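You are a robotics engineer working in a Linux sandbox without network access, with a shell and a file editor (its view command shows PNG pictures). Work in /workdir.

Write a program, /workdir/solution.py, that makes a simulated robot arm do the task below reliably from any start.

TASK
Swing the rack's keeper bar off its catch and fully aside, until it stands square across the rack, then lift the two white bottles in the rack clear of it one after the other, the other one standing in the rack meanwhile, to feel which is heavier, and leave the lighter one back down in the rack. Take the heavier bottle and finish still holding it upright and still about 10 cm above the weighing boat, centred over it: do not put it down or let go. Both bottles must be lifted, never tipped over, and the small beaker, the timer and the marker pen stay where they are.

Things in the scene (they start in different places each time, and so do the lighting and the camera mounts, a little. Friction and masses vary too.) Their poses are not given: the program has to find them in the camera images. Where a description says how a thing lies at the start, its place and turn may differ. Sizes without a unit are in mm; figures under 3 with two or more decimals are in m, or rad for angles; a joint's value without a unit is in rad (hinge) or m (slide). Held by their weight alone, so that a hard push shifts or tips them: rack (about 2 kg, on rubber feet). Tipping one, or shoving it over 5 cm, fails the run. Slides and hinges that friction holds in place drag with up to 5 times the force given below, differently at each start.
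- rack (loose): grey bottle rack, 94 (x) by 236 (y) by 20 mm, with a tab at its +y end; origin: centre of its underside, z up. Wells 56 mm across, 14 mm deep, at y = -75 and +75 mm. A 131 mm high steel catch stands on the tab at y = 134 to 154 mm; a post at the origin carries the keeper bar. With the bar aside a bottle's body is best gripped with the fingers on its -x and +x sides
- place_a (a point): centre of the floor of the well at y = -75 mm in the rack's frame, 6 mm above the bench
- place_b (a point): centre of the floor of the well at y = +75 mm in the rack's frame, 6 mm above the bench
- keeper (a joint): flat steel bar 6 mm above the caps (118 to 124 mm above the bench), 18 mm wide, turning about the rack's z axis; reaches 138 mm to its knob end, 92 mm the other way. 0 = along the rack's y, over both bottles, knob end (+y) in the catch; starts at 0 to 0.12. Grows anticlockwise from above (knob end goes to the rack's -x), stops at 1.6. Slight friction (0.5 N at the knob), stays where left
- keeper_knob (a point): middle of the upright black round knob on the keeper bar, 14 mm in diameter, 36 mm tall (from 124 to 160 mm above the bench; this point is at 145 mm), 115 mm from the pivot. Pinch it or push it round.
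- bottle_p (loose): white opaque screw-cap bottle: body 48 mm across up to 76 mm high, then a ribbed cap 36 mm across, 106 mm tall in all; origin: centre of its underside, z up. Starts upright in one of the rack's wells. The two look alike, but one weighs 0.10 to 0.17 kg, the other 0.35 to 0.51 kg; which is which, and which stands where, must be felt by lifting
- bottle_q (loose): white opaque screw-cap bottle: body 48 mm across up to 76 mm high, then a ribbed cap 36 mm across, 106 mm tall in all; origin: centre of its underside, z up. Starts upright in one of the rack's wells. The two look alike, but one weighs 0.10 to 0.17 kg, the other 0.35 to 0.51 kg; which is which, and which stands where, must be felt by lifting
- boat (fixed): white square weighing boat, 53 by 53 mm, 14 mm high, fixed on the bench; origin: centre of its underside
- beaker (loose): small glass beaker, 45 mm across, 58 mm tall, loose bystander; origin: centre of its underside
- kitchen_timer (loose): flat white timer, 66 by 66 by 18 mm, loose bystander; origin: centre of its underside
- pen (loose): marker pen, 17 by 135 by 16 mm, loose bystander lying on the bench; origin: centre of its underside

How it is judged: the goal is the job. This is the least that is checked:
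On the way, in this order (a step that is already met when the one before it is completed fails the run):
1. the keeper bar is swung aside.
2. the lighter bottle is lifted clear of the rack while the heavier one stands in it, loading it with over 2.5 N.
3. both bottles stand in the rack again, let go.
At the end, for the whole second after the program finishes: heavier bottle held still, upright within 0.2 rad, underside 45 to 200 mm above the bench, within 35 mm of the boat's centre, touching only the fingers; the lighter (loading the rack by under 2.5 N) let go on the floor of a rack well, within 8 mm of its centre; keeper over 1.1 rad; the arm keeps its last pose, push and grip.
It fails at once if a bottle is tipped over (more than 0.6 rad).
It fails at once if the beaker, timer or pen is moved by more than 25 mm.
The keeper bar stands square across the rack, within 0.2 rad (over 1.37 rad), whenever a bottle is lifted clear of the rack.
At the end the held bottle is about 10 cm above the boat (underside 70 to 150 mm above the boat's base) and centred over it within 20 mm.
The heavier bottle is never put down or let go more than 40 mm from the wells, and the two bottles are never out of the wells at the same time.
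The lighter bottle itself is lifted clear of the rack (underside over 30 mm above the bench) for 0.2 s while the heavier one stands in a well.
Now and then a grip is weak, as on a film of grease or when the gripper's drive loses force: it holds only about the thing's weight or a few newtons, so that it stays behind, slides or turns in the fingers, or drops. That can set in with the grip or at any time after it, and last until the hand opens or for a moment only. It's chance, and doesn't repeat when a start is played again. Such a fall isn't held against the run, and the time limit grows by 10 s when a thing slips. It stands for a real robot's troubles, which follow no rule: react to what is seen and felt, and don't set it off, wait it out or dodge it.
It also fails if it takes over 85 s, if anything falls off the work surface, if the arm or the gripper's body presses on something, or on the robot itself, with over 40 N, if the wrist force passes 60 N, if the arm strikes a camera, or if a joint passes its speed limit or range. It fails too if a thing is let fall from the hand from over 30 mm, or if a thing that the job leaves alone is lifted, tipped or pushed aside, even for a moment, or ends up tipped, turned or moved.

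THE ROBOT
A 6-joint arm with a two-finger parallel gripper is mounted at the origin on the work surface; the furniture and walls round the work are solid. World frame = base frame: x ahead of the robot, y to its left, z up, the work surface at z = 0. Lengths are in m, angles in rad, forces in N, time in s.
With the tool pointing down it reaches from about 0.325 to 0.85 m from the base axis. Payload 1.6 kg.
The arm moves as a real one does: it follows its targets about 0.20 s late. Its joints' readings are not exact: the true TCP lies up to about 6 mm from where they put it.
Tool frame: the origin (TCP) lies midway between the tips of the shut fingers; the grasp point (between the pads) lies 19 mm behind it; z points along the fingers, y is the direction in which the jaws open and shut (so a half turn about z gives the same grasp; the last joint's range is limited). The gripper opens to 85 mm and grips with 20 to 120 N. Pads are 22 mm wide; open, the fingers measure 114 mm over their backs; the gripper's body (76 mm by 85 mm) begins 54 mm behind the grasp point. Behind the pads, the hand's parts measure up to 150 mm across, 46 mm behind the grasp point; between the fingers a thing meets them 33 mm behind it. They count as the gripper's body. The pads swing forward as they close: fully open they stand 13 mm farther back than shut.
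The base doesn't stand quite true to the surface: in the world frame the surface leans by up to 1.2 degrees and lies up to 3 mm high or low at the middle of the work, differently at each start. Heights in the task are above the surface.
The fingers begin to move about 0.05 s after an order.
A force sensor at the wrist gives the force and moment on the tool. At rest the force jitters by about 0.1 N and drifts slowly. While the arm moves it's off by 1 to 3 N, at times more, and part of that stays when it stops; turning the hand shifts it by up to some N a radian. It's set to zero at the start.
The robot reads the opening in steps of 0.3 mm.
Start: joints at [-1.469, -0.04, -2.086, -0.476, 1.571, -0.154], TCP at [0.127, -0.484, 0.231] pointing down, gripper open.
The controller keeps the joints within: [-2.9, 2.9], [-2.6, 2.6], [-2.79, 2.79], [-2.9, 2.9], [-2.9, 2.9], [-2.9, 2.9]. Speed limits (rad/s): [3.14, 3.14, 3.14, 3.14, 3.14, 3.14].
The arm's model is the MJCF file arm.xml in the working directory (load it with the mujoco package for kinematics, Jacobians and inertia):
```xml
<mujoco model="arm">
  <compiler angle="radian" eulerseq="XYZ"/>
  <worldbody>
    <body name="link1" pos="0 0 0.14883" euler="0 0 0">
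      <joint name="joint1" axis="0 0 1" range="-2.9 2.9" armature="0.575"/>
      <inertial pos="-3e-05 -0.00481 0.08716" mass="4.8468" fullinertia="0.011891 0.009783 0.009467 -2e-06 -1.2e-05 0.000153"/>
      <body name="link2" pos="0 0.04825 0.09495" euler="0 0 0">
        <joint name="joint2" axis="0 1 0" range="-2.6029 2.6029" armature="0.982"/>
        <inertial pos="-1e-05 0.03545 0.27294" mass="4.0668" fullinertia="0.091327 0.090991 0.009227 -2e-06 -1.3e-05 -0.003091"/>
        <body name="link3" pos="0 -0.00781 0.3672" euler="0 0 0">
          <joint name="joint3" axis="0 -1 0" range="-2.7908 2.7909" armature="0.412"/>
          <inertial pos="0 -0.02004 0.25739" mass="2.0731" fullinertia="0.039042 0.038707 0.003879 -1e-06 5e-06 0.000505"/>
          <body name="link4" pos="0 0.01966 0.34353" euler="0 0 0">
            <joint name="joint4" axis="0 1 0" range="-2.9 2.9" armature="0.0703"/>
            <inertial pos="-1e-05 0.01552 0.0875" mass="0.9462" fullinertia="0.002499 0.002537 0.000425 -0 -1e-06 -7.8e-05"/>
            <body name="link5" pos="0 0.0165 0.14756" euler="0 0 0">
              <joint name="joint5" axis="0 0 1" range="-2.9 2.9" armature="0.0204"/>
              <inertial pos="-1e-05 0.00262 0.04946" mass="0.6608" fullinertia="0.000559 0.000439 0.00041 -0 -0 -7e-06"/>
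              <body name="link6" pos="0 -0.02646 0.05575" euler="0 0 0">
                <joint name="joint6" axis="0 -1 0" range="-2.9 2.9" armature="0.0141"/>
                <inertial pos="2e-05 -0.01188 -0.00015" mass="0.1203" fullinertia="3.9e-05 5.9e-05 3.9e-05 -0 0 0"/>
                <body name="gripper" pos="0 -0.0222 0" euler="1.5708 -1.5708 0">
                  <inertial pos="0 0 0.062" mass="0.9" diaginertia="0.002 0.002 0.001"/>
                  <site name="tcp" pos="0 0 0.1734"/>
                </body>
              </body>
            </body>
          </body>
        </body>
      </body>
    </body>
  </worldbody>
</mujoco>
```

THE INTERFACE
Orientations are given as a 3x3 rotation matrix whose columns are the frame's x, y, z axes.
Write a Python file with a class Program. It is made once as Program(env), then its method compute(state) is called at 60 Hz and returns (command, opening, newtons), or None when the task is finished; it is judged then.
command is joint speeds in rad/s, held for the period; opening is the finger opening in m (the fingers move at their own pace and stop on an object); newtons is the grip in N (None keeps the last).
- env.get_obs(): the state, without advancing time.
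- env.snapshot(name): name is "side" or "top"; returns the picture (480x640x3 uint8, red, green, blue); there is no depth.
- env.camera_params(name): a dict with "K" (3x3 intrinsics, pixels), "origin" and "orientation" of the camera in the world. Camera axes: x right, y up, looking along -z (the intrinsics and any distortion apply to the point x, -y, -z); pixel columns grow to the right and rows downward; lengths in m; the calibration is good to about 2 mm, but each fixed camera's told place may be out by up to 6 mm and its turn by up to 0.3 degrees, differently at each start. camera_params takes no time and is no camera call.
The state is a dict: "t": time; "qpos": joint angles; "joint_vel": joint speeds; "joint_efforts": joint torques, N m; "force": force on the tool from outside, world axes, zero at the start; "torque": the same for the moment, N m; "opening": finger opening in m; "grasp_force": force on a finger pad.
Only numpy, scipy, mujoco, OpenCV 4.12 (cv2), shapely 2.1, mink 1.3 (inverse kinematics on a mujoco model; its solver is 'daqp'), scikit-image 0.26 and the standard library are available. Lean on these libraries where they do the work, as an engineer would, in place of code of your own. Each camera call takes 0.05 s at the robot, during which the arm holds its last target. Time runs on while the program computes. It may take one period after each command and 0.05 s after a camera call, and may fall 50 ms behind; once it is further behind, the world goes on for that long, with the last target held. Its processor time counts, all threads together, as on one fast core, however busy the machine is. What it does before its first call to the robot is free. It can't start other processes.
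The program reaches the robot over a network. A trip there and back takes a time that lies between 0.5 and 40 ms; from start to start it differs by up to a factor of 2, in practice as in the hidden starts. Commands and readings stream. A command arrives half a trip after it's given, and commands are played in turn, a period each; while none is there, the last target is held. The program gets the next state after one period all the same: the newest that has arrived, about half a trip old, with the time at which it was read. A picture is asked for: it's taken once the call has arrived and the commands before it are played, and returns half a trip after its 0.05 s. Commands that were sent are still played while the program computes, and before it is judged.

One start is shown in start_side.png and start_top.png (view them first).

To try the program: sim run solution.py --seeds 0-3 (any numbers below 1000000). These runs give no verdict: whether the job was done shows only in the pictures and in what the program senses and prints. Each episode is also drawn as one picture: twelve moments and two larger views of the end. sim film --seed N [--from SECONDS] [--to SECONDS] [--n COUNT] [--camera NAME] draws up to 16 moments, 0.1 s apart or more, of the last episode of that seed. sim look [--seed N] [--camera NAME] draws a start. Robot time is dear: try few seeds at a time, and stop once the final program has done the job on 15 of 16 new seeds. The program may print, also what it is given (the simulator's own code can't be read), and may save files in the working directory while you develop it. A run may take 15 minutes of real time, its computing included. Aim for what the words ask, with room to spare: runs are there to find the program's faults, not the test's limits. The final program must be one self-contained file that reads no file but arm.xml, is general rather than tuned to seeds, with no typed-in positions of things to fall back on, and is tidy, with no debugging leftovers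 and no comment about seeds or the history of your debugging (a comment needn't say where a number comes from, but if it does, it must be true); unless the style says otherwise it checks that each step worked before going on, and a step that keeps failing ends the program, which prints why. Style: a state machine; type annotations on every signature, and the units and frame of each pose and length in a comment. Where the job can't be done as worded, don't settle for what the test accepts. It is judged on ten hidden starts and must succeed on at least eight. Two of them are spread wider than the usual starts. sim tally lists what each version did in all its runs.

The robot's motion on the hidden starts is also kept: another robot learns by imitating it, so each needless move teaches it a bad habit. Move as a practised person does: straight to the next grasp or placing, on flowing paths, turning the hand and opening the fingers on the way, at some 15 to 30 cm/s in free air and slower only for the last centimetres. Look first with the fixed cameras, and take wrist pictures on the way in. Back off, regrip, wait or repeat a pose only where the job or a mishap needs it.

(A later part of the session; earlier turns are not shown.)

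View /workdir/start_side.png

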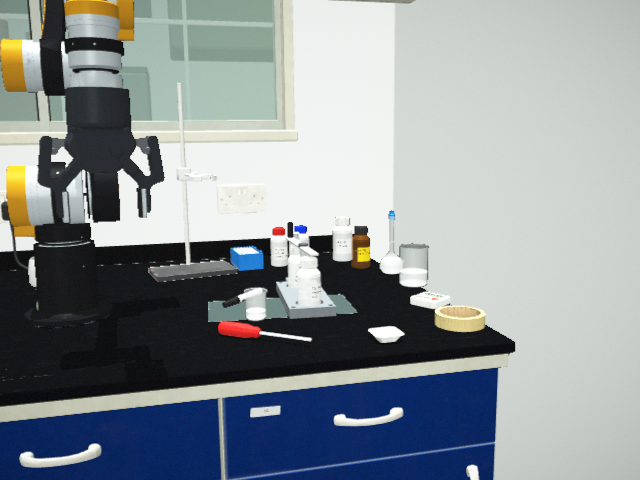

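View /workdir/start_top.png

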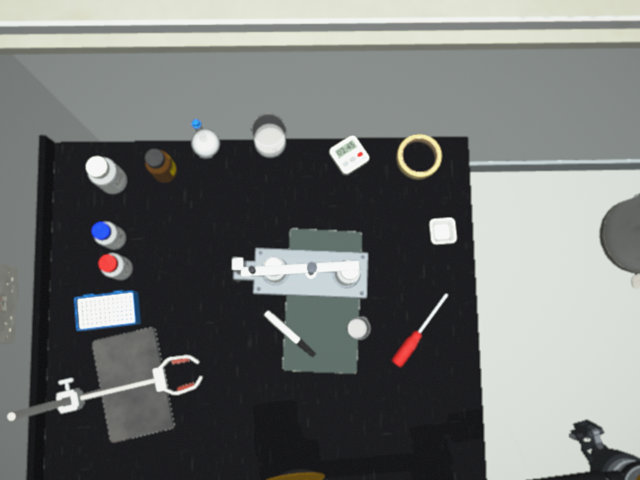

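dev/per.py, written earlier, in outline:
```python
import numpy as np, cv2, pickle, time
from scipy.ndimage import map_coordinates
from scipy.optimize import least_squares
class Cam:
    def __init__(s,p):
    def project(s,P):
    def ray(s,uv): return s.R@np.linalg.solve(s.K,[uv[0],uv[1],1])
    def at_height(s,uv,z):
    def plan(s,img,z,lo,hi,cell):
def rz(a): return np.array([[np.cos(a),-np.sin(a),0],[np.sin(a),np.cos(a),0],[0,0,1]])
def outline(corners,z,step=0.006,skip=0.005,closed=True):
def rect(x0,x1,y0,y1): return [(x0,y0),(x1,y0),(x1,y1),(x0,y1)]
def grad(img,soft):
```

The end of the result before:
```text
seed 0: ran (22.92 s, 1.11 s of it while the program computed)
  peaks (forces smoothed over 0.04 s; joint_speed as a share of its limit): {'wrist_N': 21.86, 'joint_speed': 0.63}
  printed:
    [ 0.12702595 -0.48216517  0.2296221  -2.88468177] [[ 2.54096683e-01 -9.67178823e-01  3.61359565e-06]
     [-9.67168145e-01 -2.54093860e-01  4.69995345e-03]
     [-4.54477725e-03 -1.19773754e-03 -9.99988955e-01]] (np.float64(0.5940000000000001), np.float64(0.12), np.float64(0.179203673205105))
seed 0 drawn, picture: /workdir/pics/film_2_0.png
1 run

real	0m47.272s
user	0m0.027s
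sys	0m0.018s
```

```bash
cd /workdir; cat > dev/v1.py <<'E'
import pickle,numpy as np,cv2,mujoco,sys
d=pickle.load(open('data/e000.pkl','rb'))
P={p['tag']:p for p in d['pics']}
tags=['above','caged','swung','overb','gripb','liftb']
cv2.imwrite('dev/m.png',np.vstack([np.hstack([cv2.resize(P[t]['top'][100:400,130:450,::-1],None,fx=2,fy=2,interpolation=cv2.INTER_CUBIC) for t in tags[i:i+3]]) for i in (0,3)]))
cv2.imwrite('dev/z.png',np.vstack([np.hstack([cv2.resize(P[t]['side'][0:340,150:470,::-1],None,fx=2,fy=2,interpolation=cv2.INTER_CUBIC) for t in tags[i:i+3]]) for i in (0,3)]))
m=mujoco.MjModel.from_xml_path('arm.xml');D=mujoco.MjData(m)
def fk(q): D.qpos[:]=q;mujoco.mj_kinematics(m,D);return D.site_xpos[0].copy()
np.set_printoptions(precision=2,suppress=True,linewidth=200)
for l in d['log'][::8]:
    print('%.2f'%l['t'],l['p'][:3]*1e3,(fk(l['qpos'])-l['p'][:3])*1e3,l['force'],l['torque'],'%.1f %.1f'%(l['opening']*1e3,l['grasp_force']))
E
python dev/v1.py; python -c "import matplotlib"
```

View /workdir/dev/m.png

View /workdir/dev/z.png

```text
1.07 [ 127.03 -482.16  229.62] [-0. -0.  0.] [0.02 0.02 0.05] [ 0.01 -0.    0.  ] 85.3 0.0
1.20 [ 127.45 -481.48  229.59] [-0.4  -1.14  0.67] [ 0.38  0.31 -0.12] [-0.01  0.01 -0.  ] 75.4 0.0
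1.33 [ 129.69 -477.84  229.44] [-2.61 -5.    1.51] [-0.12 -0.04  0.07] [-0.01  0.    0.01] 56.7 0.0
1.47 [ 134.93 -469.32  229.09] [ -7.77 -11.62   1.89] [ 0.06 -0.03 -0.12] [-0.01  0.02  0.01] 45.0 0.0
1.60 [ 143.99 -454.61  228.48] [-13.22 -20.13   2.37] [-0.52  0.49 -0.32] [-0.01  0.01 -0.01] 45.0 0.0
1.73 [ 157.29 -433.    227.58] [-18.6  -30.07   2.96] [-0.4   0.18 -0.45] [0.01 0.03 0.  ] 45.0 0.0
1.87 [ 174.98 -404.27  226.39] [-24.57 -41.16   4.  ] [-1.18 -0.17 -0.3 ] [ 0.02  0.06 -0.01] 45.0 0.0
2.00 [ 196.91 -368.65  224.91] [-30.68 -51.85   4.55] [-2.29 -0.38 -0.24] [-0.01  0.08 -0.  ] 45.0 0.0
2.13 [ 222.7  -326.74  223.17] [-36.25 -62.03   5.21] [-3.29 -0.14  0.16] [-0.01  0.12  0.  ] 45.0 0.0
2.27 [ 251.8  -279.48  221.21] [-40.97 -71.05   5.73] [-4.33 -0.18  0.48] [-0.03  0.15  0.02] 45.0 0.0
2.40 [ 283.47 -228.04  219.08] [-44.57 -78.51   6.05] [-4.98 -1.22 -1.01] [-0.04  0.18  0.01] 45.0 0.0
2.53 [ 316.88 -173.77  216.83] [-46.97 -84.16   6.17] [-8.31 -2.21  0.16] [-0.05  0.22  0.03] 45.0 0.0
2.67 [ 351.11 -118.15  214.52] [-48.27 -87.62   6.08] [-6.81 -2.89 -0.27] [-0.11  0.24  0.04] 45.0 0.0
2.80 [385.23 -62.73 212.22] [-48.79 -87.07   5.11] [-6.83 -4.21 -1.89] [-0.14  0.27  0.05] 45.0 0.0
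2.93 [418.29  -9.03 210.  ] [-48.39 -85.43   4.77] [-7.34 -4.94  0.09] [-0.18  0.26  0.07] 45.0 0.0
3.07 [449.39  41.49 207.9 ] [-46.58 -81.87   5.11] [-7.68 -6.56  0.12] [-0.25  0.28  0.09] 45.0 0.0
3.20 [477.72  87.51 205.99] [-43.5  -75.86   5.33] [-7.71 -8.97 -0.35] [-0.29  0.26  0.11] 45.0 0.0
3.33 [502.6  127.92 204.31] [-39.22 -67.68   5.24] [ -6.14 -10.02  -0.76] [-0.32  0.23  0.12] 45.0 0.0
3.47 [523.49 161.86 202.91] [-33.95 -57.9    4.86] [ -6.08 -10.16  -0.14] [-0.33  0.21  0.1 ] 45.0 0.0
3.60 [540.09 188.82 201.79] [-27.93 -46.98   4.35] [ -5.78 -11.16  -1.47] [-0.38  0.18  0.13] 45.0 0.0
3.73 [552.3  208.66 200.96] [-21.22 -35.58   4.19] [ -4.27 -11.35  -0.29] [-0.38  0.14  0.1 ] 45.0 0.0
3.87 [560.35 221.74 200.42] [-15.06 -24.61   3.52] [ -3.37 -11.53  -0.6 ] [-0.39  0.15  0.12] 45.0 0.0
4.00 [564.76 228.89 200.13] [ -9.4  -14.65   2.99] [ -3.99 -11.34  -0.24] [-0.38  0.11  0.1 ] 45.0 0.0
4.13 [566.41 231.58 200.01] [-4.27 -6.93  2.49] [ -2.78 -13.28  -0.15] [-0.43  0.1   0.12] 45.0 0.0
4.27 [566.61 231.91 200.  ] [-0.62 -2.43  2.08] [ -2.59 -12.6   -0.16] [-0.41  0.09  0.12] 45.0 0.0
4.40 [566.61 231.91 200.  ] [ 0.92 -0.84  1.82] [ -3.43 -12.39  -0.5 ] [-0.43  0.11  0.12] 45.0 0.0
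4.53 [566.61 231.91 200.  ] [ 1.42 -0.5   1.69] [ -3.12 -12.43  -0.53] [-0.43  0.12  0.13] 45.0 0.0
4.67 [566.61 231.91 200.  ] [ 1.64 -0.48  1.68] [ -3.2  -12.74  -0.5 ] [-0.45  0.12  0.11] 45.0 0.0
4.80 [566.61 231.91 200.  ] [ 1.65 -0.44  1.67] [ -3.11 -12.48  -0.42] [-0.43  0.12  0.11] 45.0 0.0
5.04 [566.61 231.91 195.  ] [ 1.68 -0.38  6.66] [ -3.34 -12.79  -0.22] [-0.44  0.12  0.11] 45.0 0.0
5.17 [566.61 231.91 188.  ] [ 2.54 -0.09 12.07] [ -3.39 -13.04   0.46] [-0.44  0.12  0.13] 45.0 0.0
5.31 [566.61 231.91 188.  ] [ 2.08 -0.25  5.68] [ -2.65 -12.6   -1.03] [-0.43  0.09  0.13] 45.0 0.0
5.44 [566.61 231.91 188.  ] [ 1.88 -0.32  2.79] [ -3.19 -12.44   0.03] [-0.42  0.11  0.13] 45.0 0.0
5.58 [566.61 231.91 188.  ] [ 1.85 -0.32  2.09] [ -2.91 -12.41  -0.31] [-0.44  0.12  0.11] 45.0 0.0
5.71 [566.61 231.91 188.  ] [ 1.78 -0.35  1.83] [ -2.89 -12.58  -0.1 ] [-0.43  0.12  0.12] 45.0 0.0
5.84 [566.61 231.91 188.  ] [ 1.76 -0.35  1.76] [ -2.76 -12.54  -0.13] [-0.44  0.11  0.09] 45.0 0.0
5.97 [566.61 231.91 186.89] [ 1.77 -0.39  2.85] [ -2.97 -12.45  -0.05] [-0.43  0.11  0.11] 45.0 0.0
6.11 [566.61 231.91 179.9 ] [ 1.81 -0.38  9.14] [ -2.96 -12.31   0.08] [-0.43  0.1   0.12] 45.0 0.0
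6.24 [566.61 231.91 167.26] [ 1.91 -0.35 17.31] [ -3.29 -12.45   0.07] [-0.43  0.12  0.12] 45.0 0.0
6.38 [566.61 231.91 153.88] [ 1.83 -0.36 20.7 ] [ -2.48 -12.36  -0.06] [-0.43  0.1   0.12] 45.0 0.0
6.51 [566.61 231.91 145.19] [ 1.73 -0.39 16.8 ] [ -3.92 -12.7   -0.27] [-0.42  0.13  0.13] 45.0 0.0
6.64 [566.61 231.91 143.  ] [ 1.63 -0.42  8.66] [ -2.92 -12.39  -0.2 ] [-0.42  0.1   0.11] 45.0 0.0
6.78 [566.61 231.91 143.  ] [ 1.7  -0.39  3.62] [ -3.24 -12.35  -0.43] [-0.43  0.12  0.12] 45.0 0.0
6.91 [566.61 231.91 143.  ] [ 1.84 -0.39  2.2 ] [ -3.41 -11.96  -0.16] [-0.43  0.12  0.11] 45.0 0.0
7.04 [566.61 231.91 143.  ] [ 1.84 -0.31  1.85] [ -3.27 -12.06  -0.11] [-0.44  0.12  0.1 ] 45.0 0.0
7.17 [566.61 231.91 143.  ] [ 1.86 -0.38  1.77] [ -3.4  -11.96  -0.25] [-0.42  0.12  0.12] 45.0 0.0
7.41 [566.61 231.91 143.  ] [ 1.81 -0.35  1.64] [ -3.36 -12.2   -0.18] [-0.41  0.12  0.13] 34.2 0.0
7.54 [566.61 231.91 143.  ] [ 1.76 -0.29  1.6 ] [ -4.13 -11.53   0.7 ] [-0.37  0.35  0.11] 21.9 0.5
7.67 [566.61 231.91 143.  ] [ 1.79 -0.26  1.66] [ -4.19 -11.83   0.66] [-0.37  0.34  0.08] 21.9 0.5
7.92 [566.73 231.72 143.  ] [ 1.65 -0.09  1.64] [ -4.21 -11.62   0.59] [-0.36  0.33  0.1 ] 21.9 0.5
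8.05 [565.89 231.51 143.  ] [2.49 0.1  1.61] [ -4.1  -11.62   0.46] [-0.36  0.32  0.1 ] 21.9 0.5
8.18 [562.76 230.67 143.  ] [5.03 0.76 0.94] [ -2.88 -12.16   0.04] [-0.42  0.1   0.1 ] 21.9 0.0
8.32 [556.52 228.72 143.  ] [ 8.86  2.07 -0.15] [ -2.86 -12.42   0.14] [-0.44  0.12  0.12] 21.9 0.0
8.45 [547.12 225.01 143.  ] [13.64  4.54  0.48] [ -2.66 -12.3    0.29] [-0.41  0.07  0.11] 21.9 0.0
8.58 [535.15 218.8  143.  ] [17.82  8.28  0.61] [ -0.99 -11.02  -1.15] [-0.19 -0.09  0.12] 21.9 0.6
8.72 [521.81 209.52 143.  ] [20.7  12.78  0.81] [ -0.22 -11.27   0.46] [-0.17 -0.08  0.14] 21.9 0.6
8.85 [508.66 197.08 143.  ] [21.54 17.49  0.94] [ -0.55 -10.42  -0.7 ] [-0.12 -0.08  0.11] 21.9 0.6
8.98 [497.18 182.06 143.  ] [20.   21.75  0.92] [  0.33 -10.84   0.61] [-0.12 -0.05  0.13] 21.9 0.7
9.12 [488.47 165.7  143.  ] [16.65 24.5   0.98] [  0.69 -10.59   0.42] [-0.08 -0.01  0.11] 21.9 0.7
9.25 [482.87 149.58 143.  ] [12.23 25.15  0.95] [ 1.83 -9.79  0.1 ] [-0.06 -0.    0.11] 21.9 0.7
9.38 [480.02 135.26 143.  ] [ 7.89 23.49  0.89] [ 2.32 -9.58 -0.07] [-0.08 -0.01  0.11] 21.9 0.6
9.52 [479.07 123.87 143.  ] [ 4.47 19.8   0.86] [ 2.43 -9.07 -0.48] [-0.11 -0.01  0.09] 21.9 0.6
9.65 [479.07 116.   143.  ] [ 1.53 22.69  0.89] [  4.49 -12.02   0.31] [-0.42 -0.13  0.06] 21.9 0.0
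9.78 [479.31 111.6  143.  ] [-4.04 42.13  1.07] [  5.17 -11.06  -0.02] [-0.61 -0.31  0.07] 21.9 0.7
9.92 [479.44 110.   143.  ] [-9.95 59.76  1.31] [  4.96 -10.06   0.09] [-0.55 -0.25  0.05] 21.9 0.6
10.05 [479.45 109.85 143.  ] [-14.45  71.33   1.38] [ 3.47 -4.95 -0.1 ] [-0.02 -0.08  0.06] 21.9 0.0
10.18 [479.45 109.85 143.  ] [-15.65  74.06   1.5 ] [ 4.74 -8.65  0.04] [-0.3  -0.14  0.06] 21.9 0.0
10.32 [479.45 109.85 143.  ] [-15.83  74.39   1.55] [ 4.67 -9.22  0.07] [-0.3  -0.13  0.07] 21.9 0.0
10.45 [479.45 109.85 143.  ] [-15.81  74.27   1.55] [ 4.7  -8.97  0.02] [-0.3  -0.13  0.07] 21.9 0.0
10.58 [479.45 109.85 143.  ] [-15.79  74.18   1.57] [ 4.75 -9.04  0.07] [-0.29 -0.14  0.06] 21.9 0.0
10.82 [479.45 109.85 143.  ] [-15.76  74.15   1.58] [ 4.69 -9.13  0.19] [-0.31 -0.16  0.07] 25.7 0.0
10.96 [479.45 109.85 143.  ] [-15.75  74.14   1.61] [ 4.74 -9.01  0.16] [-0.29 -0.15  0.05] 44.4 0.0
11.09 [479.45 109.85 143.46] [-15.76  74.13   1.14] [ 4.72 -8.88  0.21] [-0.31 -0.16  0.06] 45.0 0.0
11.22 [479.45 109.85 151.4 ] [-15.91  74.07  -6.54] [ 4.82 -8.98  0.05] [-0.29 -0.16  0.08] 45.0 0.0
11.36 [479.45 109.85 167.13] [-17.22  73.81 -18.77] [ 3.95 -9.15 -0.78] [-0.28 -0.12  0.06] 45.0 0.0
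11.49 [479.45 109.85 179.94] [-16.46  73.98 -19.17] [ 4.22 -8.7  -1.03] [-0.29 -0.14  0.05] 45.0 0.0
11.62 [479.45 109.85 183.  ] [-16.11  74.06  -8.87] [ 4.07 -9.21  0.83] [-0.3  -0.13  0.06] 45.0 0.0
11.76 [480.2  110.47 182.98] [-16.76  73.44  -1.48] [ 4.49 -9.32  0.6 ] [-0.3  -0.13  0.07] 53.3 0.0
11.89 [484.6  114.12 182.85] [-19.9   67.78   0.75] [ 4.64 -8.85 -0.63] [-0.26 -0.12  0.07] 72.3 0.0
12.03 [494.09 121.99 182.57] [-20.88  46.2    2.75] [ 3.88 -8.55 -0.29] [-0.23 -0.09  0.05] 85.0 0.0
12.16 [508.29 133.78 182.14] [-20.     5.02   3.19] [  5.25 -17.52  -0.63] [-0.97 -0.22  0.04] 85.0 0.0
12.29 [525.53 148.08 181.63] [-22.82 -16.44   3.48] [  3.35 -10.93  -0.31] [-0.4  -0.1   0.07] 85.0 0.0
12.43 [543.41 162.91 181.1 ] [-24.32 -24.35   3.67] [  2.05 -11.1   -0.12] [-0.43 -0.08  0.1 ] 85.0 0.0
12.56 [559.4  176.18 180.63] [-22.83 -24.91   3.82] [  0.98 -11.05  -0.12] [-0.42 -0.02  0.09] 85.0 0.0
12.69 [571.39 186.13 180.27] [-18.45 -20.4    3.69] [ -0.57 -12.79  -0.12] [-0.42  0.    0.1 ] 85.0 0.0
12.82 [578.28 191.85 180.07] [-11.91 -13.74   3.41] [ -1.32 -12.67  -0.1 ] [-0.45  0.05  0.12] 85.0 0.0
12.96 [580.53 193.71 180.  ] [-4.78 -7.77  3.14] [ -1.92 -12.67   0.44] [-0.43  0.07  0.12] 85.0 0.0
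13.09 [580.63 193.8  179.59] [-0.13 -3.84  3.31] [ -2.45 -12.01  -0.1 ] [-0.42  0.08  0.11] 85.0 0.0
13.22 [580.63 193.8  172.04] [ 1.4  -2.13 10.16] [ -3.01 -12.71   0.31] [-0.42  0.12  0.13] 85.0 0.0
13.36 [580.63 193.8  154.95] [ 2.85 -1.06 23.58] [ -2.85 -12.46   0.94] [-0.44  0.11  0.11] 85.0 0.0
13.49 [580.63 193.8  136.54] [ 2.63 -0.65 28.63] [ -3.76 -12.04  -0.  ] [-0.42  0.12  0.13] 85.0 0.0
13.62 [580.63 193.8  126.28] [ 2.36 -0.58 21.68] [ -3.25 -12.74  -0.86] [-0.45  0.08  0.13] 85.0 0.0
13.76 [580.63 193.8  125.  ] [ 2.07 -0.65  9.49] [ -2.76 -12.38  -0.7 ] [-0.42  0.09  0.12] 85.0 0.0
13.89 [580.63 193.8  125.  ] [ 1.97 -0.56  3.82] [ -3.11 -11.96  -0.16] [-0.4   0.13  0.1 ] 85.0 0.0
14.03 [580.63 193.8  125.  ] [ 2.01 -0.44  2.41] [ -3.36 -12.13   0.02] [-0.42  0.12  0.12] 85.0 0.0
14.16 [580.63 193.8  125.  ] [ 1.96 -0.43  1.97] [ -3.22 -12.05   0.11] [-0.43  0.12  0.1 ] 85.0 0.0
14.40 [580.63 193.8  124.85] [ 1.86 -0.45  1.82] [ -3.18 -12.22   0.01] [-0.41  0.12  0.13] 85.0 0.0
14.53 [580.63 193.8  121.81] [ 1.84 -0.48  4.71] [ -3.11 -12.17   0.38] [-0.44  0.13  0.12] 85.0 0.0
14.67 [580.63 193.8  113.46] [ 1.95 -0.47 11.24] [ -3.06 -12.28   0.26] [-0.42  0.12  0.14] 85.0 0.0
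14.80 [580.63 193.8  100.93] [ 1.98 -0.43 17.81] [ -2.99 -12.51   0.44] [-0.42  0.09  0.1 ] 85.0 0.0
14.93 [580.63 193.8   87.46] [ 1.91 -0.4  20.84] [ -2.93 -12.41  -0.17] [-0.42  0.09  0.12] 85.0 0.0
15.07 [580.63 193.8   76.7 ] [ 1.83 -0.42 18.89] [ -3.27 -12.3    0.31] [-0.44  0.12  0.12] 85.0 0.0
15.20 [580.63 193.8   71.06] [ 1.74 -0.46 12.88] [ -2.92 -12.72  -0.02] [-0.43  0.13  0.12] 85.0 0.0
15.33 [580.63 193.8   70.  ] [ 1.78 -0.49  6.14] [ -3.15 -12.25  -0.62] [-0.42  0.11  0.11] 85.0 0.0
15.47 [580.63 193.8   70.  ] [ 1.84 -0.43  2.8 ] [ -3.17 -12.47  -0.42] [-0.42  0.12  0.11] 85.0 0.0
15.60 [580.63 193.8   70.  ] [ 1.95 -0.44  1.93] [ -3.08 -12.89  -0.11] [-0.44  0.12  0.1 ] 85.0 0.0
15.73 [580.63 193.8   70.  ] [ 1.93 -0.42  1.68] [ -2.81 -12.42  -0.18] [-0.43  0.1   0.12] 85.0 0.0
15.97 [580.63 193.8   70.  ] [ 1.94 -0.44  1.57] [ -2.86 -12.33  -0.27] [-0.43  0.11  0.11] 85.0 0.0
16.10 [580.63 193.8   70.  ] [ 1.92 -0.42  1.55] [ -2.72 -12.3   -0.08] [-0.44  0.11  0.11] 72.9 0.0
16.23 [580.63 193.8   70.  ] [ 1.74 -0.37  1.43] [-11.39 -13.89   8.6 ] [-0.77  1.9   0.11] 53.6 4.4
16.37 [580.63 193.8   70.  ] [ 1.83 -0.19  1.62] [-16.3  -15.21  17.42] [-1.02  2.97  0.11] 46.3 38.7
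16.50 [580.63 193.8   70.  ] [ 1.82 -0.17  1.63] [-16.2  -15.07  17.13] [-1.01  2.93  0.1 ] 46.3 38.7
16.63 [580.63 193.8   70.  ] [ 1.83 -0.19  1.63] [-16.23 -15.24  17.28] [-1.01  2.92  0.1 ] 46.3 38.7
16.77 [580.63 193.8   70.  ] [ 1.81 -0.16  1.63] [-16.26 -15.24  17.18] [-1.01  2.94  0.1 ] 46.3 38.7
16.90 [580.63 193.8   70.  ] [ 1.82 -0.19  1.59] [-16.11 -14.99  17.26] [-1.02  2.94  0.1 ] 46.3 38.7
17.03 [580.63 193.8   70.  ] [ 1.81 -0.19  1.6 ] [-16.17 -15.13  17.25] [-1.02  2.93  0.13] 46.3 38.7
17.27 [580.63 193.8   70.03] [ 1.8  -0.19  1.56] [-16.17 -14.98  17.15] [-1.01  2.93  0.12] 46.3 38.7
17.41 [580.63 193.8   72.9 ] [ 1.81 -0.2  -1.31] [-16.02 -15.06  17.13] [-1.    2.93  0.1 ] 46.3 38.7
17.54 [580.63 193.8   82.38] [  1.33  -0.29 -10.43] [ -3.99 -12.6   -0.1 ] [-0.47  0.24  0.12] 46.3 40.7
17.68 [580.63 193.8   96.  ] [ -0.73  -0.66 -20.25] [ -3.96 -12.08  -5.99] [-0.42  0.15  0.11] 46.0 41.4
17.81 [580.63 193.8  108.15] [  0.51  -0.4  -19.38] [ -2.94 -12.35  -4.63] [-0.4   0.1   0.13] 46.0 41.4
17.94 [580.63 193.8  114.28] [  1.45  -0.18 -11.83] [ -2.84 -12.03  -3.83] [-0.42  0.1   0.11] 46.0 41.4
18.07 [580.63 193.8  115.  ] [ 1.74 -0.15 -3.4 ] [ -2.75 -11.78  -3.98] [-0.4   0.11  0.11] 46.0 41.4
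18.21 [580.63 193.8  115.  ] [ 1.62 -0.16  0.1 ] [ -3.4  -12.35  -4.89] [-0.42  0.11  0.1 ] 46.0 41.4
18.34 [580.63 193.8  115.  ] [ 1.53 -0.2   0.95] [ -2.98 -12.73  -4.9 ] [-0.42  0.11  0.12] 46.0 41.4
18.48 [580.63 193.8  115.  ] [ 1.53 -0.18  1.17] [ -2.88 -12.65  -4.77] [-0.42  0.11  0.11] 46.0 41.4
18.61 [580.63 193.8  115.  ] [ 1.65 -0.21  1.38] [ -3.1  -12.73  -4.69] [-0.43  0.12  0.12] 46.0 41.4
18.74 [580.63 193.8  115.  ] [ 1.72 -0.32  1.49] [ -3.09 -12.63  -4.71] [-0.44  0.12  0.1 ] 46.0 41.4
18.88 [580.63 193.8  115.  ] [ 1.79 -0.39  1.54] [ -3.09 -12.61  -4.87] [-0.44  0.13  0.12] 46.0 41.4
19.01 [580.63 193.8  115.  ] [ 1.77 -0.44  1.52] [ -3.04 -12.58  -4.98] [-0.42  0.1   0.1 ] 46.0 41.4
19.25 [580.63 193.8  114.61] [ 1.81 -0.45  1.93] [ -2.92 -12.54  -4.78] [-0.43  0.1   0.13] 46.0 41.4
19.38 [580.63 193.8  111.1 ] [ 1.8  -0.42  5.44] [ -3.05 -12.43  -4.67] [-0.42  0.1   0.13] 46.0 41.4
19.52 [580.63 193.8  103.23] [ 2.82 -0.24 13.2 ] [ -2.84 -12.39  -3.86] [-0.43  0.12  0.13] 46.0 41.4
19.65 [580.63 193.8   92.5 ] [ 3.09 -0.16 18.  ] [ -3.  -11.8  -3.8] [-0.41  0.14  0.12] 46.0 41.4
19.78 [580.63 193.8   81.77] [ 2.42 -0.28 18.31] [ -2.84 -12.37  -4.48] [-0.42  0.11  0.12] 46.0 41.4
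19.92 [580.63 193.8   73.9 ] [ 2.09 -0.39 15.2 ] [ -2.89 -12.7   -4.4 ] [-0.43  0.12  0.12] 46.0 41.4
20.05 [580.63 193.8   70.39] [ 1.8  -0.42  9.45] [ -3.9  -12.47  -4.91] [-0.42  0.32  0.11] 46.0 41.5
20.18 [580.63 193.8   70.  ] [ 1.56 -0.48  4.11] [ -5.06 -12.7   -4.17] [-0.5   0.62  0.11] 46.0 41.6
20.32 [580.63 193.8   70.  ] [ 1.65 -0.49  2.14] [ -8.68 -13.54  -0.11] [-0.68  1.45  0.11] 46.0 42.3
20.45 [580.63 193.8   70.  ] [ 1.78 -0.4   2.02] [-12.13 -14.23   3.5 ] [-0.83  2.24  0.12] 46.0 42.8
20.58 [580.63 193.8   70.  ] [ 1.81 -0.38  2.  ] [-12.74 -14.26   4.16] [-0.85  2.39  0.12] 46.0 43.0
20.72 [580.63 193.8   70.  ] [ 1.81 -0.38  2.03] [-12.88 -14.39   4.38] [-0.87  2.42  0.11] 46.0 43.0
20.85 [580.63 193.8   70.  ] [ 2.39 -0.39  2.31] [ -3.06 -12.65   0.57] [-0.43  0.1   0.12] 64.0 0.0
20.98 [580.63 193.8   70.  ] [ 2.29 -0.38  2.12] [ -3.16 -12.59   0.09] [-0.43  0.13  0.12] 82.1 0.0
21.12 [580.63 193.8   70.  ] [ 2.24 -0.39  1.96] [ -3.17 -12.32  -0.16] [-0.43  0.13  0.11] 85.0 0.0
21.25 [580.63 193.8   70.  ] [ 2.09 -0.42  1.75] [ -3.02 -12.45   0.05] [-0.43  0.12  0.11] 85.0 0.0
Traceback (most recent call last):
  File "<string>", line 1, in <module>
    import matplotlib
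ModuleNotFoundError: No module named 'matplotlib'
```

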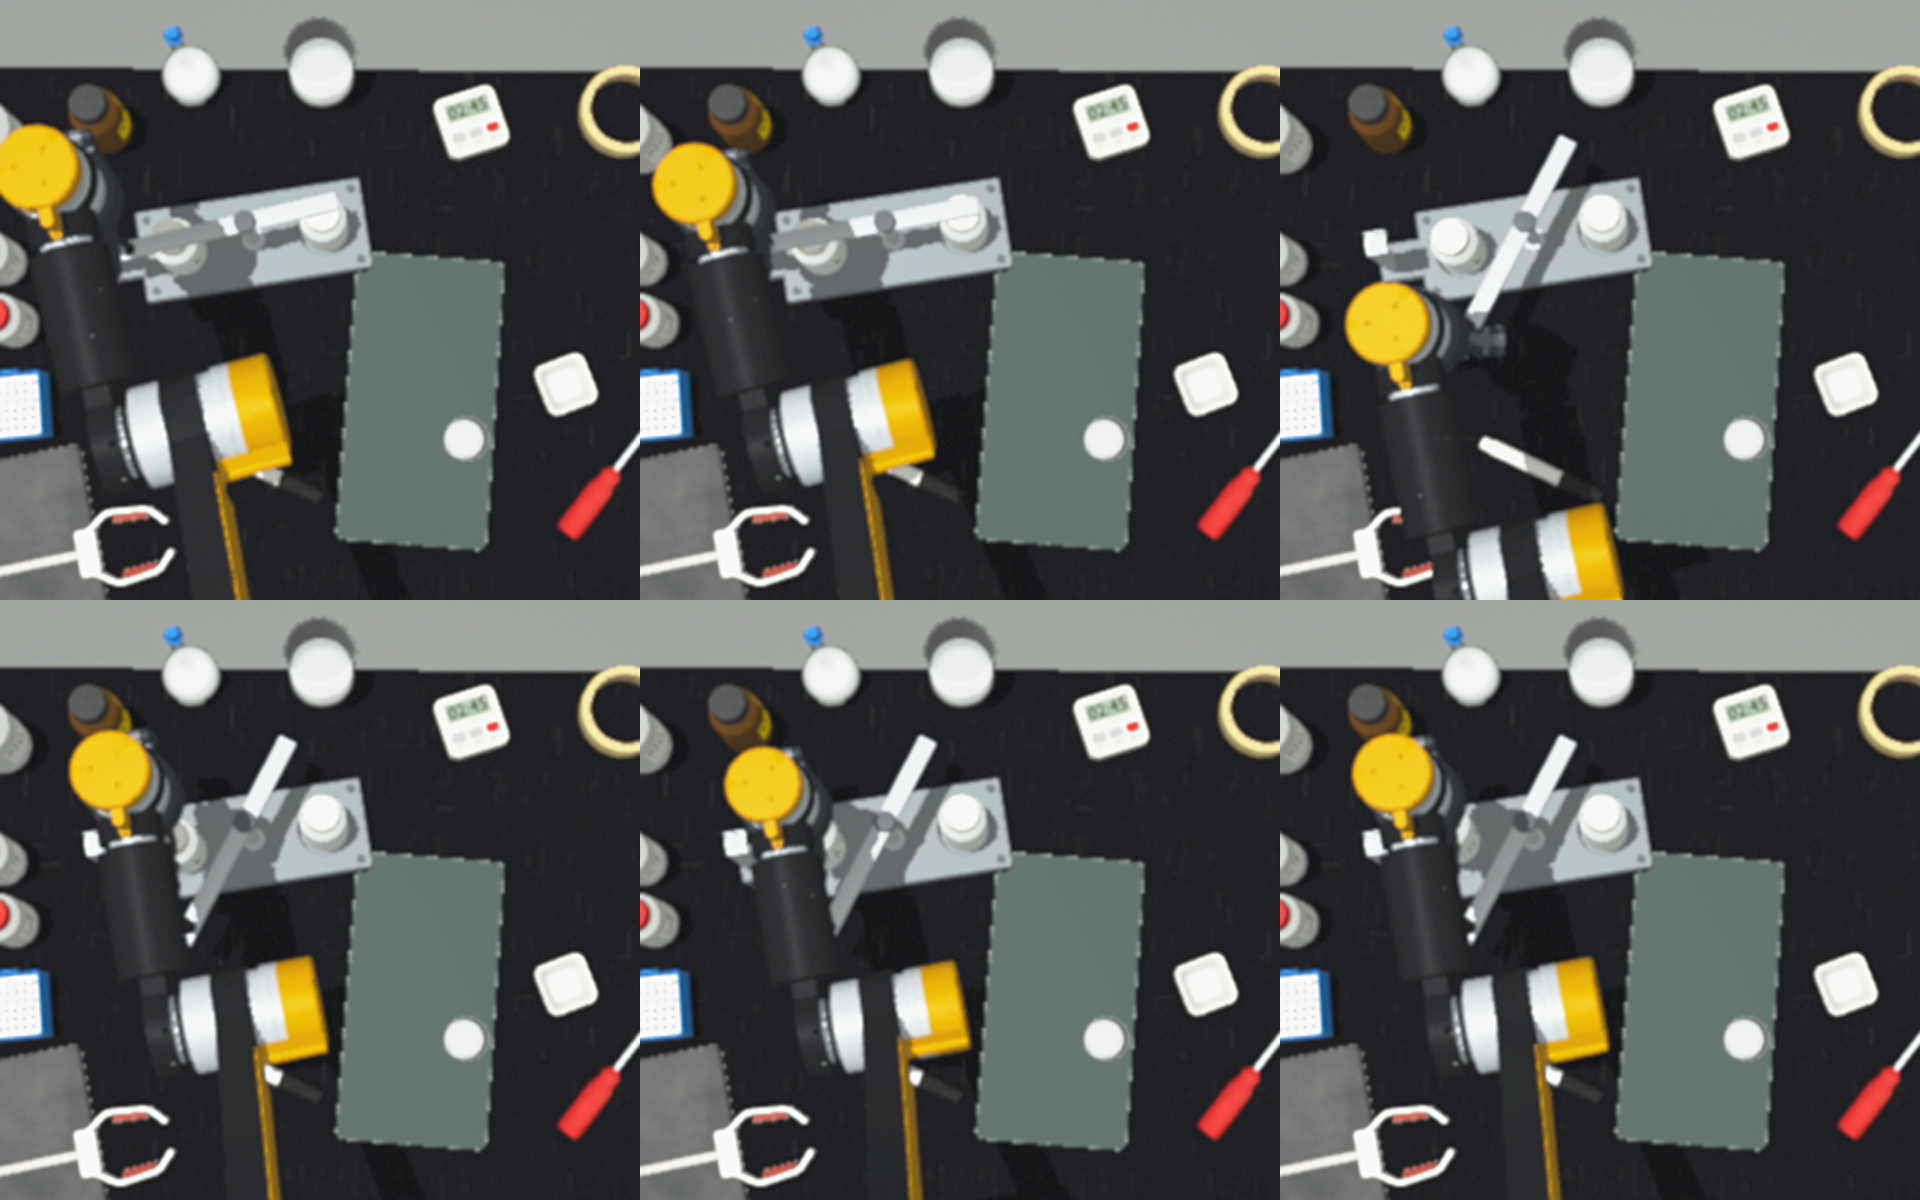

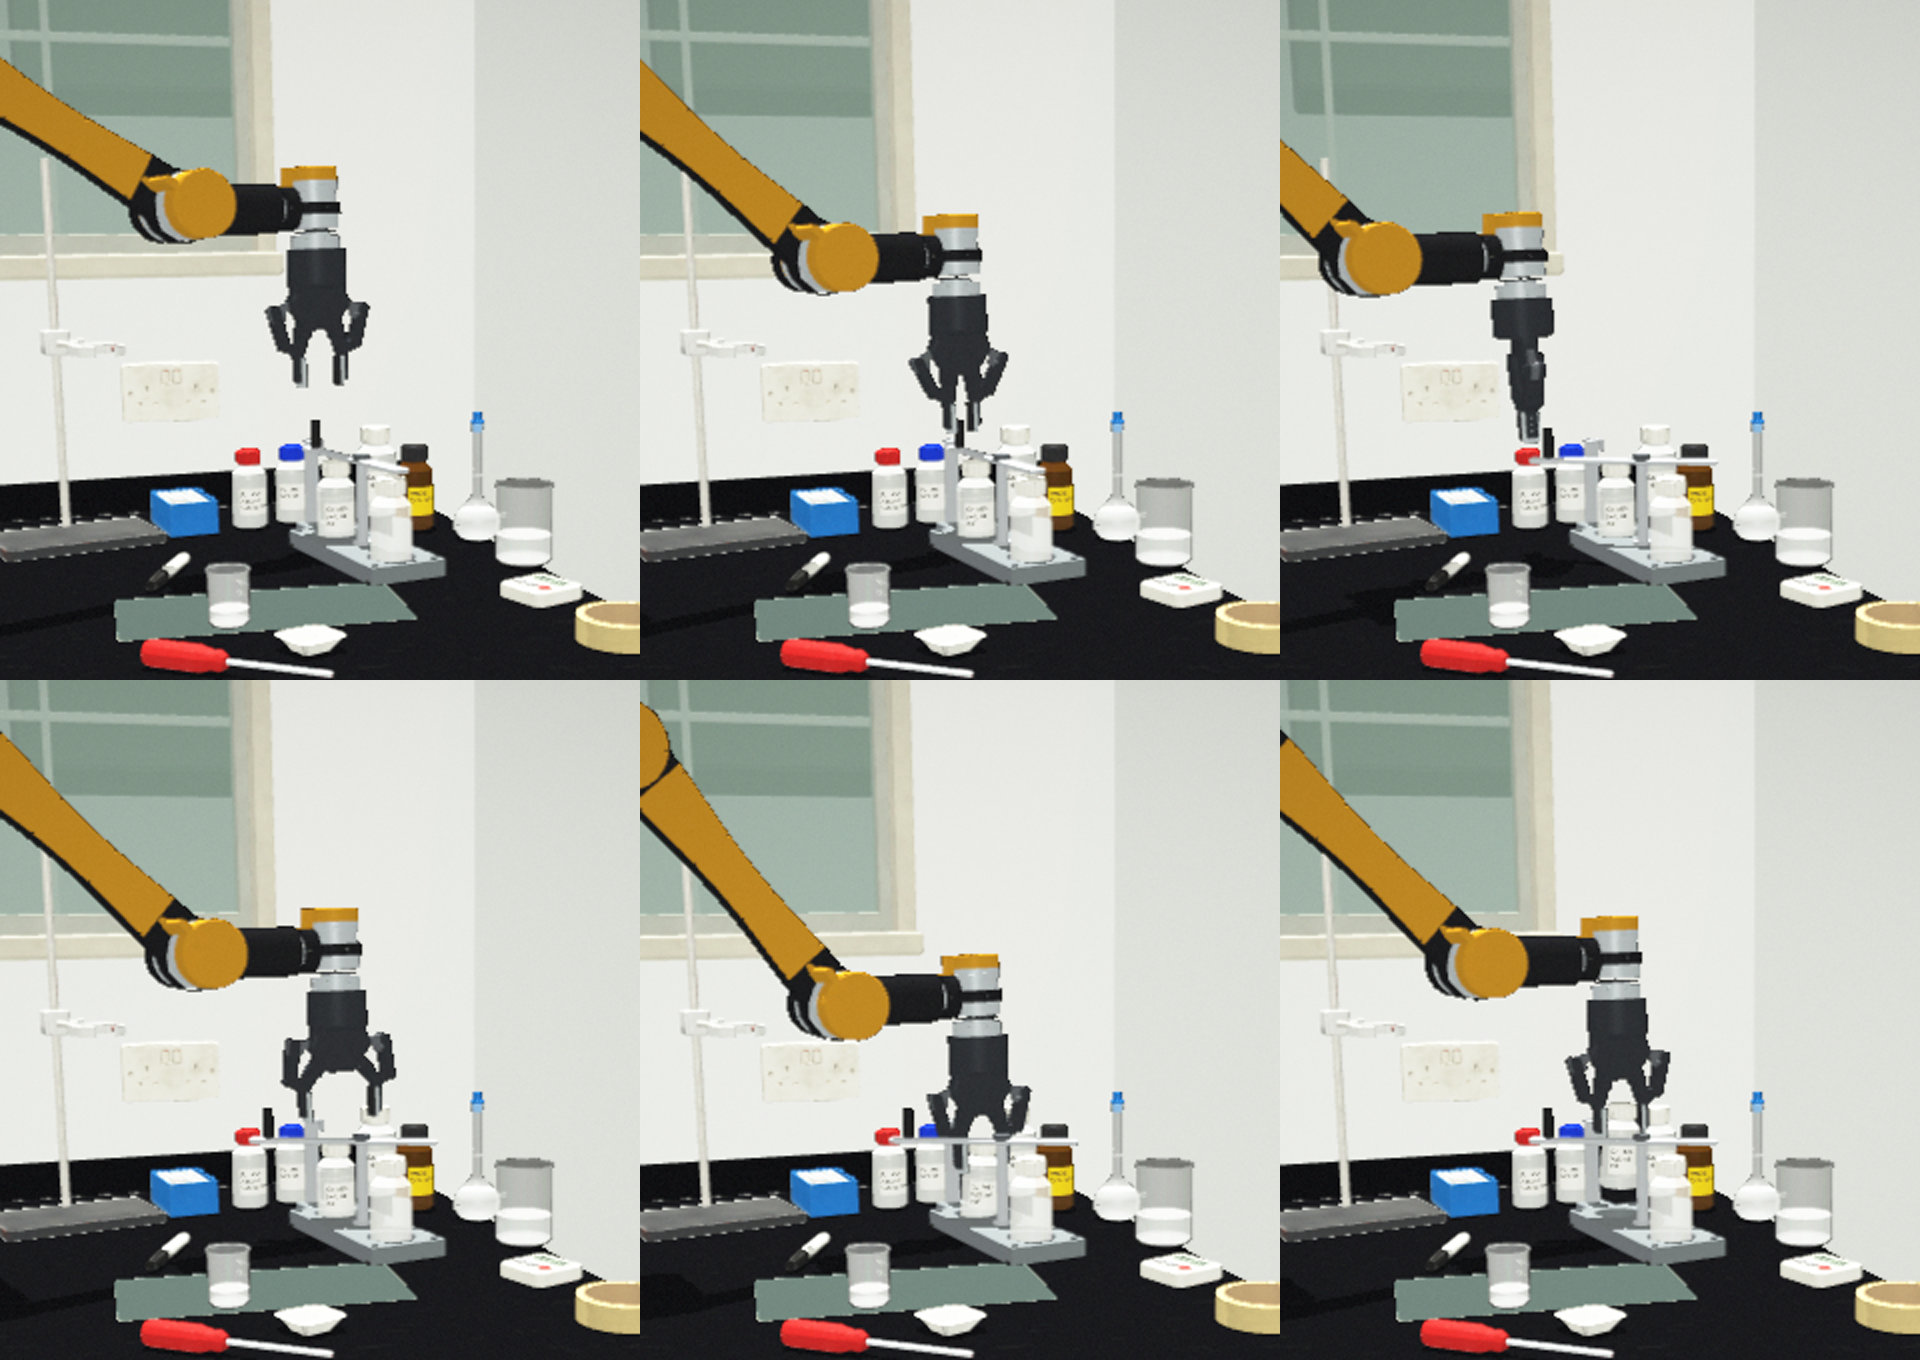

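```bash
cd /workdir; cat > dev/v2.py <<'E'
import pickle,numpy as np,cv2,mujoco,sys
sys.path.insert(0,'dev');from per import *
d=pickle.load(open('data/e000.pkl','rb'))
m=mujoco.MjModel.from_xml_path('arm.xml');D=mujoco.MjData(m)
def fk(q): D.qpos[:]=q;mujoco.mj_kinematics(m,D);return D.site_xpos[0].copy(),D.site_xmat[0].reshape(3,3).copy()
np.set_printoptions(precision=2,suppress=True,linewidth=200)
for l in d['log']:
    if 4.9<l['t']<5.5 or 15.95<l['t']<16.4 : print('%.3f'%l['t'],l['p'][2]*1e3,fk(l['qpos'])[0]*1e3,l['force'],l['opening'],l['grasp_force'])
top=Cam(d['top_p']);side=Cam(d['side_p'])
for p in d['pics'][1:]:
    x,R=fk(p['obs']['qpos'])
    hsv=cv2.cvtColor(p['top'],cv2.COLOR_RGB2HSV)
    mk=((hsv[...,1]>120)&(hsv[...,0]>12)&(hsv[...,0]<32)&(hsv[...,2]>100)).astype(np.uint8)
    u=top.project(x-R[:,2]*.25)
    mk=cv2.morphologyEx(mk,cv2.MORPH_OPEN,cv2.getStructuringElement(cv2.MORPH_ELLIPSE,(21,21)))
    n,lab,st,ce=cv2.connectedComponentsWithStats(mk);k=np.argmin(np.linalg.norm(ce-u,axis=1))
    us=side.project(x-R[:,2]*.25)
    hs=cv2.cvtColor(p['side'],cv2.COLOR_RGB2HSV);col=hs[:,int(us[0]),1].astype(int);r0=int(us[1])-15
    r=r0+np.argmax(col[r0:]>110)-.5
    print(p['tag'],x*1e3,(top.at_height(ce[k],x[2]+.25)-(x-R[:,2]*.25))*1e3,np.sqrt(st[k,4]/np.pi)*(1.416-x[2]-.25)/674*1e3,us,r)
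p=d['pics'][3];x,R=fk(p['obs']['qpos']);u=top.project(x-R[:,2]*.25).astype(int);us=side.project(x-R[:,2]*.25).astype(int)
cv2.imwrite('dev/z.png',cv2.resize(np.hstack([p['top'][u[1]-40:u[1]+40,u[0]-40:u[0]+40],p['side'][us[1]-20:us[1]+60,us[0]-40:us[0]+40],d['pics'][0]['side'][215:295,290:380]])[...,::-1],None,fx=7,fy=7,interpolation=cv2.INTER_NEAREST))
E
python dev/v2.py
```

View /workdir/dev/z.png

```text
4.992 198.0 [568.27 231.52 201.62] [ -3.09 -12.69  -0.28] 0.045014 0.0
5.008 197.0 [568.3  231.51 201.68] [ -3.17 -12.58  -0.4 ] 0.045014 0.0
5.025 196.0 [568.27 231.54 201.67] [ -3.29 -12.49  -0.39] 0.045014 0.0
5.042 195.0 [568.29 231.54 201.66] [ -3.34 -12.79  -0.22] 0.045014 0.0
5.058 194.0 [568.29 231.56 201.62] [ -3.16 -12.61  -0.26] 0.045014 0.0
5.075 193.0 [568.27 231.55 201.44] [ -3.17 -12.79  -0.18] 0.045014 0.0
5.092 192.0 [568.28 231.54 201.3 ] [ -3.41 -12.53  -0.41] 0.045014 0.0
5.108 191.0 [568.36 231.56 201.11] [ -3.79 -12.73  -0.51] 0.045014 0.0
5.125 190.0 [568.56 231.61 200.93] [ -3.83 -12.65  -0.6 ] 0.045014 0.0
5.142 189.0 [568.83 231.67 200.78] [ -3.43 -12.75  -0.44] 0.045014 0.0
5.158 188.0 [569.04 231.76 200.51] [ -3.59 -12.82   0.04] 0.045014 0.0
5.175 188.0 [569.15 231.82 200.07] [ -3.39 -13.04   0.46] 0.045014 0.0
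5.192 188.0 [569.25 231.82 199.5 ] [ -3.37 -13.14   0.54] 0.045014 0.0
5.208 188.0 [569.24 231.79 198.76] [ -3.17 -12.93   0.21] 0.045014 0.0
5.225 188.0 [569.2  231.78 197.93] [ -2.72 -12.78   0.39] 0.045014 0.0
5.242 188.0 [569.15 231.76 197.09] [ -2.86 -12.74   0.08] 0.045014 0.0
5.258 188.0 [569.02 231.74 196.12] [ -2.91 -12.91   0.03] 0.045014 0.0
5.275 188.0 [568.91 231.7  195.23] [ -3.09 -12.81  -0.41] 0.045014 0.0
5.292 188.0 [568.78 231.68 194.39] [ -2.87 -12.62  -0.49] 0.045014 0.0
5.308 188.0 [568.7  231.66 193.68] [ -2.65 -12.6   -1.03] 0.045014 0.0
5.325 188.0 [568.61 231.66 193.05] [ -2.95 -12.23  -1.13] 0.045014 0.0
5.342 188.0 [568.58 231.62 192.56] [ -3.06 -12.23  -0.54] 0.045014 0.0
5.358 188.0 [568.54 231.6  192.08] [ -3.07 -12.15  -0.22] 0.045014 0.0
5.375 188.0 [568.53 231.59 191.73] [ -3.08 -12.03  -0.3 ] 0.045014 0.0
5.392 188.0 [568.53 231.59 191.43] [ -3.1  -12.05  -0.37] 0.045014 0.0
5.408 188.0 [568.52 231.57 191.2 ] [ -3.09 -12.06  -0.38] 0.045014 0.0
5.425 188.0 [568.49 231.59 190.94] [ -3.07 -12.41  -0.27] 0.045014 0.0
5.442 188.0 [568.5  231.59 190.79] [ -3.19 -12.44   0.03] 0.045014 0.0
5.458 188.0 [568.5  231.6  190.66] [ -3.15 -12.65  -0.11] 0.045014 0.0
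5.475 188.0 [568.48 231.6  190.55] [ -3.06 -12.42  -0.09] 0.045014 0.0
5.492 188.0 [568.51 231.58 190.41] [ -2.86 -12.55   0.02] 0.045014 0.0
15.967 70.0 [582.57 193.36  71.57] [ -2.86 -12.33  -0.27] 0.084956 0.0
15.983 70.0 [582.52 193.34  71.53] [ -2.88 -12.23  -0.29] 0.084956 0.0
16.000 70.0 [582.52 193.37  71.52] [ -2.83 -12.37  -0.2 ] 0.084956 0.0
16.017 70.0 [582.55 193.36  71.55] [ -2.98 -12.34  -0.27] 0.083688 0.0
16.033 70.0 [582.52 193.37  71.51] [ -2.88 -12.43  -0.23] 0.081469 0.0
16.050 70.0 [582.56 193.38  71.54] [ -3.1  -12.38  -0.37] 0.079567 0.0
16.067 70.0 [582.51 193.37  71.51] [ -2.86 -12.51  -0.38] 0.077348 0.0
16.083 70.0 [582.55 193.38  71.56] [ -2.91 -12.52  -0.23] 0.075129 0.0
16.100 70.0 [582.55 193.38  71.55] [ -2.72 -12.3   -0.08] 0.07291 0.0
16.117 70.0 [582.53 193.38  71.53] [ -2.96 -12.35  -0.36] 0.070374 0.0
16.133 70.0 [582.55 193.34  71.55] [ -3.03 -12.39  -0.18] 0.06815500000000001 0.0
16.150 70.0 [582.52 193.38  71.5 ] [ -2.98 -12.42  -0.22] 0.065936 0.0
16.167 70.0 [582.5  193.37  71.55] [ -7.3  -13.52   2.99] 0.0634 1.6258706152439117
16.183 70.0 [582.52 193.39  71.49] [ -1.98 -11.89   0.01] 0.060864 0.0
16.200 70.0 [582.43 193.35  71.4 ] [ -3.33 -12.86  -0.77] 0.058645 0.0
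16.217 70.0 [582.4  193.4   71.44] [ -8.31 -13.51   4.53] 0.056109 2.724086344242096
16.233 70.0 [582.38 193.43  71.43] [-11.39 -13.89   8.6 ] 0.053573 4.377968609333038
16.250 70.0 [582.37 193.43  71.44] [-11.59 -14.04   9.02] 0.051037 4.661841988563538
16.267 70.0 [582.33 193.48  71.42] [-14.13 -14.77  11.78] 0.048501 6.0161662101745605
16.283 70.0 [582.48 193.53  71.63] [-18.29 -15.38  18.86] 0.046282000000000004 41.9078403711319
16.300 70.0 [582.46 193.57  71.58] [-16.37 -15.23  18.36] 0.046282000000000004 39.0644896030426
16.317 70.0 [582.44 193.58  71.56] [-16.44 -15.02  17.12] 0.046282000000000004 38.76341700553894
16.333 70.0 [582.48 193.59  71.61] [-16.46 -15.18  17.44] 0.046282000000000004 38.75472128391266
16.350 70.0 [582.5  193.59  71.64] [-16.33 -15.09  17.39] 0.046282000000000004 38.74853074550629
16.367 70.0 [582.46 193.61  71.62] [-16.3  -15.21  17.42] 0.046282000000000004 38.74720215797424
16.383 70.0 [582.44 193.62  71.57] [-16.37 -15.15  17.41] 0.046282000000000004 38.74457001686096
above [568.29 231.54 201.69] [8.77 7.27 0.  ] 31.635702876619412 [306.    93.41] 82.5
knob [568.46 231.53 144.71] [9.04 7.53 0.  ] 31.83853795881495 [306.73 116.94] 106.5
caged [568.42 231.61 144.66] [8.87 7.47 0.  ] 31.863077115430016 [306.71 116.96] 106.5
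swung [463.69 184.   144.59] [6.43 7.05 0.04] 32.25272149343556 [268.18 116.86] 105.5
overb [582.48 193.33 126.67] [9.72 6.96 0.  ] 31.859082671514535 [316.4  123.69] 113.5
atb [582.52 193.43  71.54] [9.27 6.82 0.  ] 31.66998015947143 [317.01 146.58] 136.5
gripb [582.41 193.61  71.57] [9.33 6.72 0.  ] 31.788267198370182 [316.92 146.57] 136.5
liftb [582.44 193.37 116.56] [9.62 6.72 0.  ] 31.831437632446544 [316.51 127.91] 117.5
end [582.51 193.32  71.49] [9.29 6.87 0.  ] 31.65829503512594 [317.02 146.6 ] 136.5
```

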